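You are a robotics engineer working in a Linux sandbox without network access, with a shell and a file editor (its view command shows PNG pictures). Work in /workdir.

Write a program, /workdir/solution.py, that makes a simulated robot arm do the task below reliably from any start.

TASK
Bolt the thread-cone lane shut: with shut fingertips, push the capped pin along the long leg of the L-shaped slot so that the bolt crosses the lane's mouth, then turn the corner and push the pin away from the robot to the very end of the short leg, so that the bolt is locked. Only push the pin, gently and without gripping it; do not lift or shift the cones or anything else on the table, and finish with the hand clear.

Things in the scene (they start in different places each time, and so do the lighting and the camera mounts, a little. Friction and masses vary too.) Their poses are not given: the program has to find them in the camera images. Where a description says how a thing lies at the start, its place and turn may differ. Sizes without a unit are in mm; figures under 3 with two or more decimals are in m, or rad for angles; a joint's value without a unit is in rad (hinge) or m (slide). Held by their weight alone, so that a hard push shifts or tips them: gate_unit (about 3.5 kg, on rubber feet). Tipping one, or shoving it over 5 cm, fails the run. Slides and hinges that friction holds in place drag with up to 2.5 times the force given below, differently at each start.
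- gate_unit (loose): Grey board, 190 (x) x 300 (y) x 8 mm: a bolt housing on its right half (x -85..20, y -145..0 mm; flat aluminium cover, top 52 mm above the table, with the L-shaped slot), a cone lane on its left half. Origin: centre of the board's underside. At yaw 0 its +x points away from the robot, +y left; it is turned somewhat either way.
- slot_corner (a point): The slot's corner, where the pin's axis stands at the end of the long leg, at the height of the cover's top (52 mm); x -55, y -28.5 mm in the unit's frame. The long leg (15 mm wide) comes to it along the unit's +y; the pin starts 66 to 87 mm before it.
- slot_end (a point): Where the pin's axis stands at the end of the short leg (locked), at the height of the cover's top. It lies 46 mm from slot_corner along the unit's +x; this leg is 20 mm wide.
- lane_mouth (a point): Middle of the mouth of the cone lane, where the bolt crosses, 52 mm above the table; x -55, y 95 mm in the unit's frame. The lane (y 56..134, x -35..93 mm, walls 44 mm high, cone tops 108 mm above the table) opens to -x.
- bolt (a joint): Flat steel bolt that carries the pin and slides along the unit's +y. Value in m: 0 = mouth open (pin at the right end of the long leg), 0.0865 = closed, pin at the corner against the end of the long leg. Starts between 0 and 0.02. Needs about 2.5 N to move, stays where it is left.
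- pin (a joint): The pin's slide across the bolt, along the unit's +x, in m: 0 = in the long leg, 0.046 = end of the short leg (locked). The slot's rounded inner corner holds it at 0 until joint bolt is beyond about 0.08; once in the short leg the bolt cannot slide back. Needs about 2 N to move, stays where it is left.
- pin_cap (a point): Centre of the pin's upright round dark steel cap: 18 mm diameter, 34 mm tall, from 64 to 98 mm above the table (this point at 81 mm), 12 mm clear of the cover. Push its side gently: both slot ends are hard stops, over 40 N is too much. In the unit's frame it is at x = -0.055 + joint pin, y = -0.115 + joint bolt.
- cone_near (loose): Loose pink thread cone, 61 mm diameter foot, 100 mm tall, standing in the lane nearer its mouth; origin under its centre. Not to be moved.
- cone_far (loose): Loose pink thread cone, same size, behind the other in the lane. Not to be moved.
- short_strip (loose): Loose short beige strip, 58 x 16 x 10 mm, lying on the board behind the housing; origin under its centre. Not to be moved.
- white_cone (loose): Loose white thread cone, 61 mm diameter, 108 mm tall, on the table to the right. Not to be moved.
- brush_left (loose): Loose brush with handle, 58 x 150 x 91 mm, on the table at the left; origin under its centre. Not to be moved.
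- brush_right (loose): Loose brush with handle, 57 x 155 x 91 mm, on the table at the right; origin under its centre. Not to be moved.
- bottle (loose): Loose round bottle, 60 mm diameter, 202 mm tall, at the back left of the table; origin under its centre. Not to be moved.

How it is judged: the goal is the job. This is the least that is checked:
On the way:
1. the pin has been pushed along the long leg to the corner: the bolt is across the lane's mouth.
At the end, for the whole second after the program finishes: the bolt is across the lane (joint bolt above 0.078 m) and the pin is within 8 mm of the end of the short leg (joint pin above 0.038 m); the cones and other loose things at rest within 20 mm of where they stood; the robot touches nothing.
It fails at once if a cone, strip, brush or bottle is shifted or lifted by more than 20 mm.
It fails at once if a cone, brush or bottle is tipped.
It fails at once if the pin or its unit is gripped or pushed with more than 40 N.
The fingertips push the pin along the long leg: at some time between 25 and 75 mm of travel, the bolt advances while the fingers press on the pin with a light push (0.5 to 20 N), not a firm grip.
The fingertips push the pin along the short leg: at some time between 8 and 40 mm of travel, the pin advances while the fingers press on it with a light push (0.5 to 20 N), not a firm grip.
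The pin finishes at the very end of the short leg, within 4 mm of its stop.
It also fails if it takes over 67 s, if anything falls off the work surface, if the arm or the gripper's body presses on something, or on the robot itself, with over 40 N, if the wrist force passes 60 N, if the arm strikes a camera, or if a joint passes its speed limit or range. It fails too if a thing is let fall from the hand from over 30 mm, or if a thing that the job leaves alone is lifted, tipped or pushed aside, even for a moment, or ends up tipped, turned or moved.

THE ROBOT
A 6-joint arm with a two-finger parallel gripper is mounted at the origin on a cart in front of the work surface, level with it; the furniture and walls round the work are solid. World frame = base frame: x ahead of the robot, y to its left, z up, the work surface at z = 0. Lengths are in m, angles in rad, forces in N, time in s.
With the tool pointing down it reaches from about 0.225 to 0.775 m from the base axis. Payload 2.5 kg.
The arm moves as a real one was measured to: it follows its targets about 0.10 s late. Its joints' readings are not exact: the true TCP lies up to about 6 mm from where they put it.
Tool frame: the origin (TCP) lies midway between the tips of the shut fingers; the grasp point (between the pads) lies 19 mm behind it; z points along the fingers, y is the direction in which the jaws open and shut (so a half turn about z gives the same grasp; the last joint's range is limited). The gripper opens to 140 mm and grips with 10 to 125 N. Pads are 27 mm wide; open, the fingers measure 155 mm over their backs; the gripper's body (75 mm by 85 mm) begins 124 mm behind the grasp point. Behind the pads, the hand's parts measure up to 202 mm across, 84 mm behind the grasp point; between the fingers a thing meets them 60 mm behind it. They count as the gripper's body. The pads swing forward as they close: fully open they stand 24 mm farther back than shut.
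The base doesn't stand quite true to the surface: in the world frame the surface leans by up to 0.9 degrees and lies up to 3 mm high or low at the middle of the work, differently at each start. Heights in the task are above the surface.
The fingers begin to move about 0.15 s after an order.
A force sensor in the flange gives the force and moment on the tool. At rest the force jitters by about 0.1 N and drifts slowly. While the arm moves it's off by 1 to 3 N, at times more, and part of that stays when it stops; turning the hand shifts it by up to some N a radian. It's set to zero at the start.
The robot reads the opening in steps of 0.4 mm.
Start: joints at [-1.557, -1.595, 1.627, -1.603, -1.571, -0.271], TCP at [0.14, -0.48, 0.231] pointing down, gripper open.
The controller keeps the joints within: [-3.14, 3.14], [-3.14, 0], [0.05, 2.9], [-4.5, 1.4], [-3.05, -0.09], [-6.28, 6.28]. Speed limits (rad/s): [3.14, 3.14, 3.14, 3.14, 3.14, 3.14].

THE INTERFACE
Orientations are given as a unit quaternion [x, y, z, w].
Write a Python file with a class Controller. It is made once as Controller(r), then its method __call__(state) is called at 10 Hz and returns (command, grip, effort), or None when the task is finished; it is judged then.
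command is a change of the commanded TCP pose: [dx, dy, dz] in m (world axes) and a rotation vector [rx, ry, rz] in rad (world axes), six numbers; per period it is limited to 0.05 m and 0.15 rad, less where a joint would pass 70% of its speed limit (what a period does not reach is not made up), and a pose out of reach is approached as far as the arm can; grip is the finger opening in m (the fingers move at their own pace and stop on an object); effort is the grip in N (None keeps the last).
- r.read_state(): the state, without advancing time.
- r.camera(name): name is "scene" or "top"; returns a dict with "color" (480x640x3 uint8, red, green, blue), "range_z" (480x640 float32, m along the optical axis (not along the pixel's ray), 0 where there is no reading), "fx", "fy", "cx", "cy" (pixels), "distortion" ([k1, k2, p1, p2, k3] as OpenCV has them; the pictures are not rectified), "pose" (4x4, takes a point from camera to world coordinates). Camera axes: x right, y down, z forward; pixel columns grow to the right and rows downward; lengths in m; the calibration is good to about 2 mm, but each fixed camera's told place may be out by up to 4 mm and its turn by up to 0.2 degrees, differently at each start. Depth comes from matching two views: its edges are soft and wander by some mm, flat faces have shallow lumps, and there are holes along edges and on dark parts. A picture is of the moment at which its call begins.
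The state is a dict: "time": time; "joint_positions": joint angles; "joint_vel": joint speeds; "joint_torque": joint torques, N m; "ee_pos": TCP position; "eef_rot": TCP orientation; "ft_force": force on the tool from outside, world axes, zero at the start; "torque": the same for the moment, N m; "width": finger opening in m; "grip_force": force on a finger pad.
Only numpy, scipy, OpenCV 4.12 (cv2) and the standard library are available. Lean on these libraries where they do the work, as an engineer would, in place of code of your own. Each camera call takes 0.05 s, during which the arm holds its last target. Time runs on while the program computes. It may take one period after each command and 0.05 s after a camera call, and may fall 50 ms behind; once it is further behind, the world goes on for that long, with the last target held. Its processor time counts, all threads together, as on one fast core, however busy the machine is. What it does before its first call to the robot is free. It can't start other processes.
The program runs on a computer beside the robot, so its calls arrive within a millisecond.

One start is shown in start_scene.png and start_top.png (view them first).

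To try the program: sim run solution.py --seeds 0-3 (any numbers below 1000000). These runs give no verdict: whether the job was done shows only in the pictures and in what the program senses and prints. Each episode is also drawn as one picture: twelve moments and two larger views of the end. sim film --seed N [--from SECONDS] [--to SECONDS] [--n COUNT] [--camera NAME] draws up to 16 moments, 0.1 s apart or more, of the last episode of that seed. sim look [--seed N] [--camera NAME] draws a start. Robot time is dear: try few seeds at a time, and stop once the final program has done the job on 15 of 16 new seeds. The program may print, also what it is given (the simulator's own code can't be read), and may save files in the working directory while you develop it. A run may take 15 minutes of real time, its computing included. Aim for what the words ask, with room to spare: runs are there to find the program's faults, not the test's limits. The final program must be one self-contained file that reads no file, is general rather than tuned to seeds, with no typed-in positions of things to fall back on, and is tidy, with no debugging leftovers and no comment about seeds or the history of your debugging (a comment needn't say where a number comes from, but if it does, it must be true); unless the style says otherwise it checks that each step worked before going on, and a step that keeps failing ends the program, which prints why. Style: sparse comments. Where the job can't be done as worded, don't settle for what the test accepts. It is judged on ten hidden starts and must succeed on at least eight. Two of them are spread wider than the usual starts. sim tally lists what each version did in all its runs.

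View /workdir/start_scene.png

View /workdir/start_top.png

```bash
cd /workdir; ls -la; sim --help; sim run --help; sim look --help; sim film --help; python3 -c "import cv2,scipy,numpy;print(cv2.__version__,scipy.__version__,numpy.__version__)"; nproc
```

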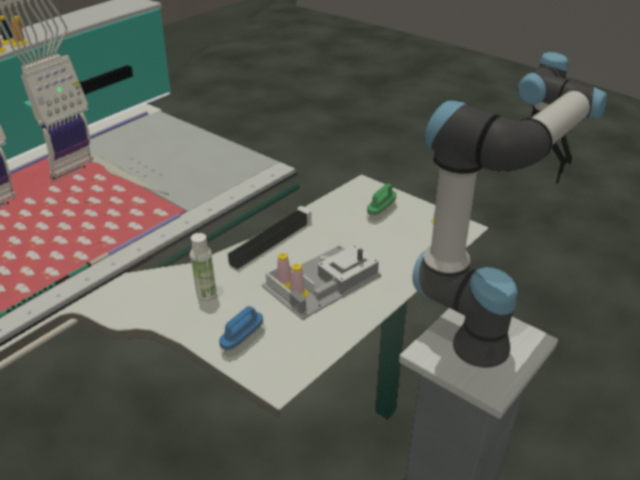

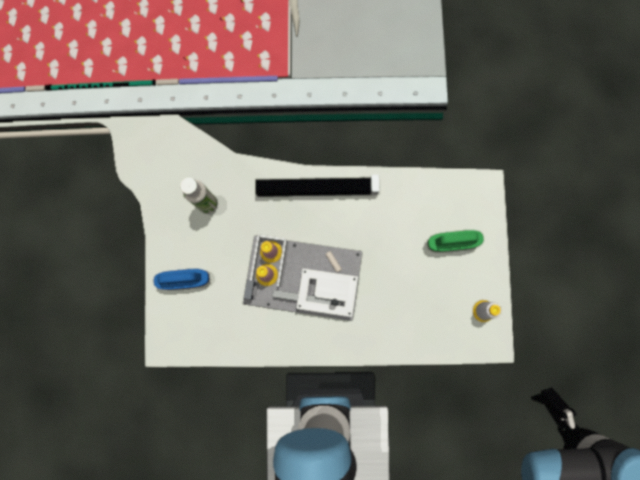

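```text
total 732
drwxr-xr-x  3 agent agent   4096 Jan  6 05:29 .
drwxr-xr-x 23 root  root    4096 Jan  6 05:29 ..
drwxr-xr-x  2 agent agent   4096 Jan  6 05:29 pics
-rw-r--r--  1 agent agent 355613 Jan  1  1970 start_scene.png
-rw-r--r--  1 agent agent 377824 Jan  1  1970 start_top.png
usage: sim [-h] {run,look,film,tally} ...

positional arguments:
  {run,look,film,tally}

options:
  -h, --help            show this help message and exit
usage: sim run [-h] [--seeds SEEDS] [--film] program

positional arguments:
  program

options:
  -h, --help     show this help message and exit
  --seeds SEEDS
  --film
usage: sim look [-h] [--seed SEED] [--camera CAMERA]

options:
  -h, --help       show this help message and exit
  --seed SEED
  --camera CAMERA
usage: sim film [-h] [--seed SEED] [--from START] [--to STOP] [--n N]
                [--camera CAMERA]

options:
  -h, --help       show this help message and exit
  --seed SEED
  --from START
  --to STOP
  --n N
  --camera CAMERA
4.12.0 1.16.1 2.3.5
4
```

```bash
cd /workdir; mkdir -p data; cat > cap.py <<'E'
import numpy as np, pickle, os, time
class Controller:
    def __init__(s,r):
        d={'state':r.read_state()}
        for n in('top','scene'):
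            d[n]=[r.camera(n) for _ in range(4)]
        k=len(os.listdir('/workdir/data'))
        pickle.dump(d,open(f'/workdir/data/c{k}.pkl','wb'))
        print(k,d['state'])
        for n in('top','scene'):
            print({a:b for a,b in d[n][0].items() if a not in('color','range_z')})
    def __call__(s,st): return None
E
sim run cap.py --seeds 0-5; ls data pics
```

```text
seed 0: ran (1.7 s)
  peaks (forces smoothed over 0.04 s; joint_speed as a share of its limit): {'wrist_N': 0.02, 'joint_speed': 0.0}
  printed:
    3 {'time': 0.0, 'joint_positions': array([-1.557312, -1.5945  ,  1.627212, -1.6035  , -1.5708  , -0.27132 ]), 'joint_vel': array([ 0.00179495, -0.00070719, -0.00309136, -0.00107139, -0.00230642,
           -0.00015069]), 'joint_torque': array([-9.97131557e-02, -2.20849503e+01, -2.37441993e+01, -2.70474945e+00,
           -1.27998972e-02,  1.29419591e-02]), 'ee_pos': array([ 0.14048195, -0.47986368,  0.23119296]), 'eef_rot': array([ 8.00302963e-01, -5.99595836e-01, -3.99591305e-06, -2.17707743e-06]), 'ft_force': array([0., 0., 0.]), 'torque': array([-6.57360591e-05, -9.24927352e-04,  5.59498174e-04]), 'grip_force': 0.0, 'width': 0.13986}
    {'fx': 521.6063375722682, 'fy': 521.6063375722682, 'cx': 325.1918991289117, 'cy': 248.7937575617365, 'distortion': array([-0.0911392,  0.       ,  0.       ,  0.       ,  0.       ]), 'pose': array([[ 0.00406869, -0.99224118,  0.12426139,  0.39586018],
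           [-0.99997247, -0.00326599,  0.00666283, -0.00267206],
           [-0.0062053 , -0.12428507, -0.99222715,  1.3838495 ],
           [ 0.        ,  0.        ,  0.        ,  1.        ]])}
    {'fx': 657.3432696775122, 'fy': 657.3432696775122, 'cx': 323.5362575138791, 'cy': 243.23558063870092, 'distortion': array([-0.19757137,  0.        ,  0.        ,  0.        ,  0.        ]), 'pose': array([[-0.77509345, -0.35788934,  0.52071621, -0.48489741],
           [-0.63129258,  0.47314617, -0.6144936 ,  1.16796969],
           [-0.02645417, -0.80501424, -0.59266538,  1.2221532 ],
           [ 0.        ,  0.        ,  0.        ,  1.        ]])}
seed 1: ran (1.7 s)
  peaks (forces smoothed over 0.04 s; joint_speed as a share of its limit): {'wrist_N': 0.03, 'joint_speed': 0.0}
  printed:
    0 {'time': 0.0, 'joint_positions': array([-1.5573  , -1.5945  ,  1.6272  , -1.603512, -1.5708  , -0.271296]), 'joint_vel': array([-4.35158081e-04,  8.10455468e-04, -2.21729301e-03, -1.77599031e-06,
            2.83337229e-03,  1.81053039e-03]), 'joint_torque': array([  0.3327952 , -22.51545161, -23.70453527,  -2.68258629,
             0.04652736,   0.03017455]), 'ee_pos': array([ 0.14048782, -0.4798704 ,  0.23120006]), 'eef_rot': array([ 8.00299366e-01, -5.99600638e-01,  3.32820941e-06,  7.32860632e-06]), 'ft_force': array([0., 0., 0.]), 'torque': array([0.01072043, 0.00714654, 0.00403958]), 'grip_force': 0.0, 'width': 0.13986}
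    {'fx': 521.6063375722682, 'fy': 521.6063375722682, 'cx': 325.1918991289117, 'cy': 248.7937575617365, 'distortion': array([-0.0911392,  0.       ,  0.       ,  0.       ,  0.       ]), 'pose': array([[-0.0192166 , -0.99597822,  0.08751066,  0.41487796],
           [-0.9997901 ,  0.01852041, -0.00876063, -0.00143168],
           [ 0.00710467, -0.08766064, -0.99612506,  1.37977863],
           [ 0.        ,  0.        ,  0.        ,  1.        ]])}
    {'fx': 657.3432696775122, 'fy': 657.3432696775122, 'cx': 323.5362575138791, 'cy': 243.23558063870092, 'distortion': array([-0.19757137,  0.        ,  0.        ,  0.        ,  0.        ]), 'pose': array([[-0.75383535, -0.39360561,  0.5261244 , -0.45475834],
           [-0.65703474,  0.44408309, -0.60917613,  1.19693295],
           [ 0.00613219, -0.80490051, -0.5933781 ,  1.22536641],
           [ 0.        ,  0.        ,  0.        ,  1.        ]])}
seed 2: ran (1.7 s)
  peaks (forces smoothed over 0.04 s; joint_speed as a share of its limit): {'wrist_N': 0.03, 'joint_speed': 0.0}
  printed:
    2 {'time': 0.0, 'joint_positions': array([-1.557288, -1.5945  ,  1.627212, -1.6035  , -1.570812, -0.271284]), 'joint_vel': array([-0.00060797, -0.0010051 ,  0.00169704,  0.00039893,  0.00156099,
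           -0.00203858]), 'joint_torque': array([-1.98460345e-01, -2.20675821e+01, -2.37502805e+01, -2.70918509e+00,
           -1.54023285e-02, -2.33467819e-02]), 'ee_pos': array([ 0.14048934, -0.47986037,  0.23119296]), 'eef_rot': array([ 8.00299366e-01, -5.99600638e-01, -8.74874033e-06,  1.48518031e-06]), 'ft_force': array([0., 0., 0.]), 'torque': array([-0.00016457,  0.00155744,  0.00117446]), 'grip_force': 0.0, 'width': 0.13986}
    {'fx': 521.6063375722682, 'fy': 521.6063375722682, 'cx': 325.1918991289117, 'cy': 248.7937575617365, 'distortion': array([-0.0911392,  0.       ,  0.       ,  0.       ,  0.       ]), 'pose': array([[-0.02892341, -0.99203805,  0.12257221,  0.37856288],
           [-0.99944898,  0.03069898,  0.01262178, -0.02374679],
           [-0.01628413, -0.1221396 , -0.99237934,  1.4036545 ],
           [ 0.        ,  0.        ,  0.        ,  1.        ]])}
    {'fx': 657.3432696775122, 'fy': 657.3432696775122, 'cx': 323.5362575138791, 'cy': 243.23558063870092, 'distortion': array([-0.19757137,  0.        ,  0.        ,  0.        ,  0.        ]), 'pose': array([[-0.75643184, -0.38451699,  0.52911016, -0.49247208],
           [-0.65403976,  0.45276747, -0.60599803,  1.16347724],
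           [-0.00654733, -0.80445528, -0.59397713,  1.22883995],
           [ 0.        ,  0.        ,  0.        ,  1.        ]])}
seed 3: ran (1.7 s)
  peaks (forces smoothed over 0.04 s; joint_speed as a share of its limit): {'wrist_N': 0.02, 'joint_speed': 0.0}
  printed:
    1 {'time': 0.0, 'joint_positions': array([-1.557288, -1.5945  ,  1.6272  , -1.6035  , -1.570788, -0.271296]), 'joint_vel': array([-0.00157943,  0.00115316,  0.00063317,  0.00156241, -0.00019598,
           -0.00148934]), 'joint_torque': array([-3.98092852e-01, -2.23842308e+01, -2.37411335e+01, -2.66077866e+00,
           -2.34984188e-02, -4.65045398e-03]), 'ee_pos': array([ 0.14049765, -0.47986453,  0.23119886]), 'eef_rot': array([ 8.00302963e-01, -5.99595836e-01,  4.41892798e-06, -1.08630693e-06]), 'ft_force': array([0., 0., 0.]), 'torque': array([-0.0084396 ,  0.00132187,  0.00643372]), 'grip_force': 0.0, 'width': 0.13986}
    {'fx': 521.6063375722682, 'fy': 521.6063375722682, 'cx': 325.1918991289117, 'cy': 248.7937575617365, 'distortion': array([-0.0911392,  0.       ,  0.       ,  0.       ,  0.       ]), 'pose': array([[-0.01242128, -0.99242652,  0.12221013,  0.37693902],
           [-0.99987714,  0.01349623,  0.0079721 , -0.01571941],
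           [-0.0095611 , -0.12209609, -0.99247223,  1.39531353],
           [ 0.        ,  0.        ,  0.        ,  1.        ]])}
    {'fx': 657.3432696775122, 'fy': 657.3432696775122, 'cx': 323.5362575138791, 'cy': 243.23558063870092, 'distortion': array([-0.19757137,  0.        ,  0.        ,  0.        ,  0.        ]), 'pose': array([[-0.74674122, -0.38953277,  0.53911201, -0.4984675 ],
           [-0.66509461,  0.43102741, -0.60980696,  1.18218504],
           [ 0.00516774, -0.81392849, -0.58094208,  1.21134236],
           [ 0.        ,  0.        ,  0.        ,  1.        ]])}
seed 4: ran (1.7 s)
  peaks (forces smoothed over 0.04 s; joint_speed as a share of its limit): {'wrist_N': 0.03, 'joint_speed': 0.0}
  printed:
    5 {'time': 0.0, 'joint_positions': array([-1.5573  , -1.5945  ,  1.6272  , -1.603488, -1.5708  , -0.271296]), 'joint_vel': array([-0.00029502,  0.00065668, -0.00034048, -0.00160334, -0.00095653,
            0.00050411]), 'joint_torque': array([ 2.69319158e-01, -2.26510943e+01, -2.37263226e+01, -2.67215779e+00,
           -2.20748733e-02, -1.77588639e-02]), 'ee_pos': array([ 0.14048771, -0.47986215,  0.23119766]), 'eef_rot': array([ 8.00299366e-01, -5.99600638e-01, -3.99595224e-06, -2.17700550e-06]), 'ft_force': array([0., 0., 0.]), 'torque': array([ 0.00149712, -0.00280011,  0.01310315]), 'grip_force': 0.0, 'width': 0.13986}
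    {'fx': 521.6063375722682, 'fy': 521.6063375722682, 'cx': 325.1918991289117, 'cy': 248.7937575617365, 'distortion': array([-0.0911392,  0.       ,  0.       ,  0.       ,  0.       ]), 'pose': array([[-3.13935666e-02, -9.92557632e-01,  1.17659643e-01,
             4.11667589e-01],
           [-9.99475114e-01,  3.02325256e-02, -1.16400531e-02,
            -4.22291368e-04],
           [ 7.99627533e-03, -1.17963308e-01, -9.92985759e-01,
             1.37984135e+00],
           [ 0.00000000e+00,  0.00000000e+00,  0.00000000e+00,
             1.00000000e+00]])}
    {'fx': 657.3432696775122, 'fy': 657.3432696775122, 'cx': 323.5362575138791, 'cy': 243.23558063870092, 'distortion': array([-0.19757137,  0.        ,  0.        ,  0.        ,  0.        ]), 'pose': array([[-0.75729946, -0.39709796,  0.51846961, -0.46271727],
           [-0.65290567,  0.44267385, -0.61461699,  1.20213621],
           [ 0.01455022, -0.80396087, -0.59450418,  1.24252954],
           [ 0.        ,  0.        ,  0.        ,  1.        ]])}
seed 5: ran (1.7 s)
  peaks (forces smoothed over 0.04 s; joint_speed as a share of its limit): {'wrist_N': 0.03, 'joint_speed': 0.0}
  printed:
    4 {'time': 0.0, 'joint_positions': array([-1.557288, -1.5945  ,  1.6272  , -1.603512, -1.570788, -0.27132 ]), 'joint_vel': array([ 1.02967419e-03,  2.95816309e-03, -1.13671805e-03, -2.48960657e-03,
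            9.93507348e-04,  7.30227311e-05]), 'joint_torque': array([-1.77506507e-01, -2.20432008e+01, -2.37949732e+01, -2.68619952e+00,
           -4.75518696e-02,  1.50194210e-02]), 'ee_pos': array([ 0.14049771, -0.47986866,  0.23120006]), 'eef_rot': array([ 8.00310158e-01, -5.99586233e-01,  8.08099332e-06,  3.66657398e-06]), 'ft_force': array([0., 0., 0.]), 'torque': array([-0.01261035, -0.0044352 , -0.00107584]), 'grip_force': 0.0, 'width': 0.13986}
    {'fx': 521.6063375722682, 'fy': 521.6063375722682, 'cx': 325.1918991289117, 'cy': 248.7937575617365, 'distortion': array([-0.0911392,  0.       ,  0.       ,  0.       ,  0.       ]), 'pose': array([[-0.01842544, -0.99115159,  0.1314497 ,  0.37371507],
           [-0.99976567,  0.01975847,  0.00884381, -0.02162475],
           [-0.0113628 , -0.13125594, -0.99128339,  1.40417085],
           [ 0.        ,  0.        ,  0.        ,  1.        ]])}
    {'fx': 657.3432696775122, 'fy': 657.3432696775122, 'cx': 323.5362575138791, 'cy': 243.23558063870092, 'distortion': array([-0.19757137,  0.        ,  0.        ,  0.        ,  0.        ]), 'pose': array([[-0.75664632, -0.3681547 ,  0.54032256, -0.47892849],
           [-0.65355623,  0.44954364, -0.60891278,  1.18881617],
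           [-0.01872446, -0.81386279, -0.58075534,  1.22639712],
           [ 0.        ,  0.        ,  0.        ,  1.        ]])}
6 run
data:
c0.pkl
c1.pkl
c2.pkl
c3.pkl
c4.pkl
c5.pkl

pics:
```

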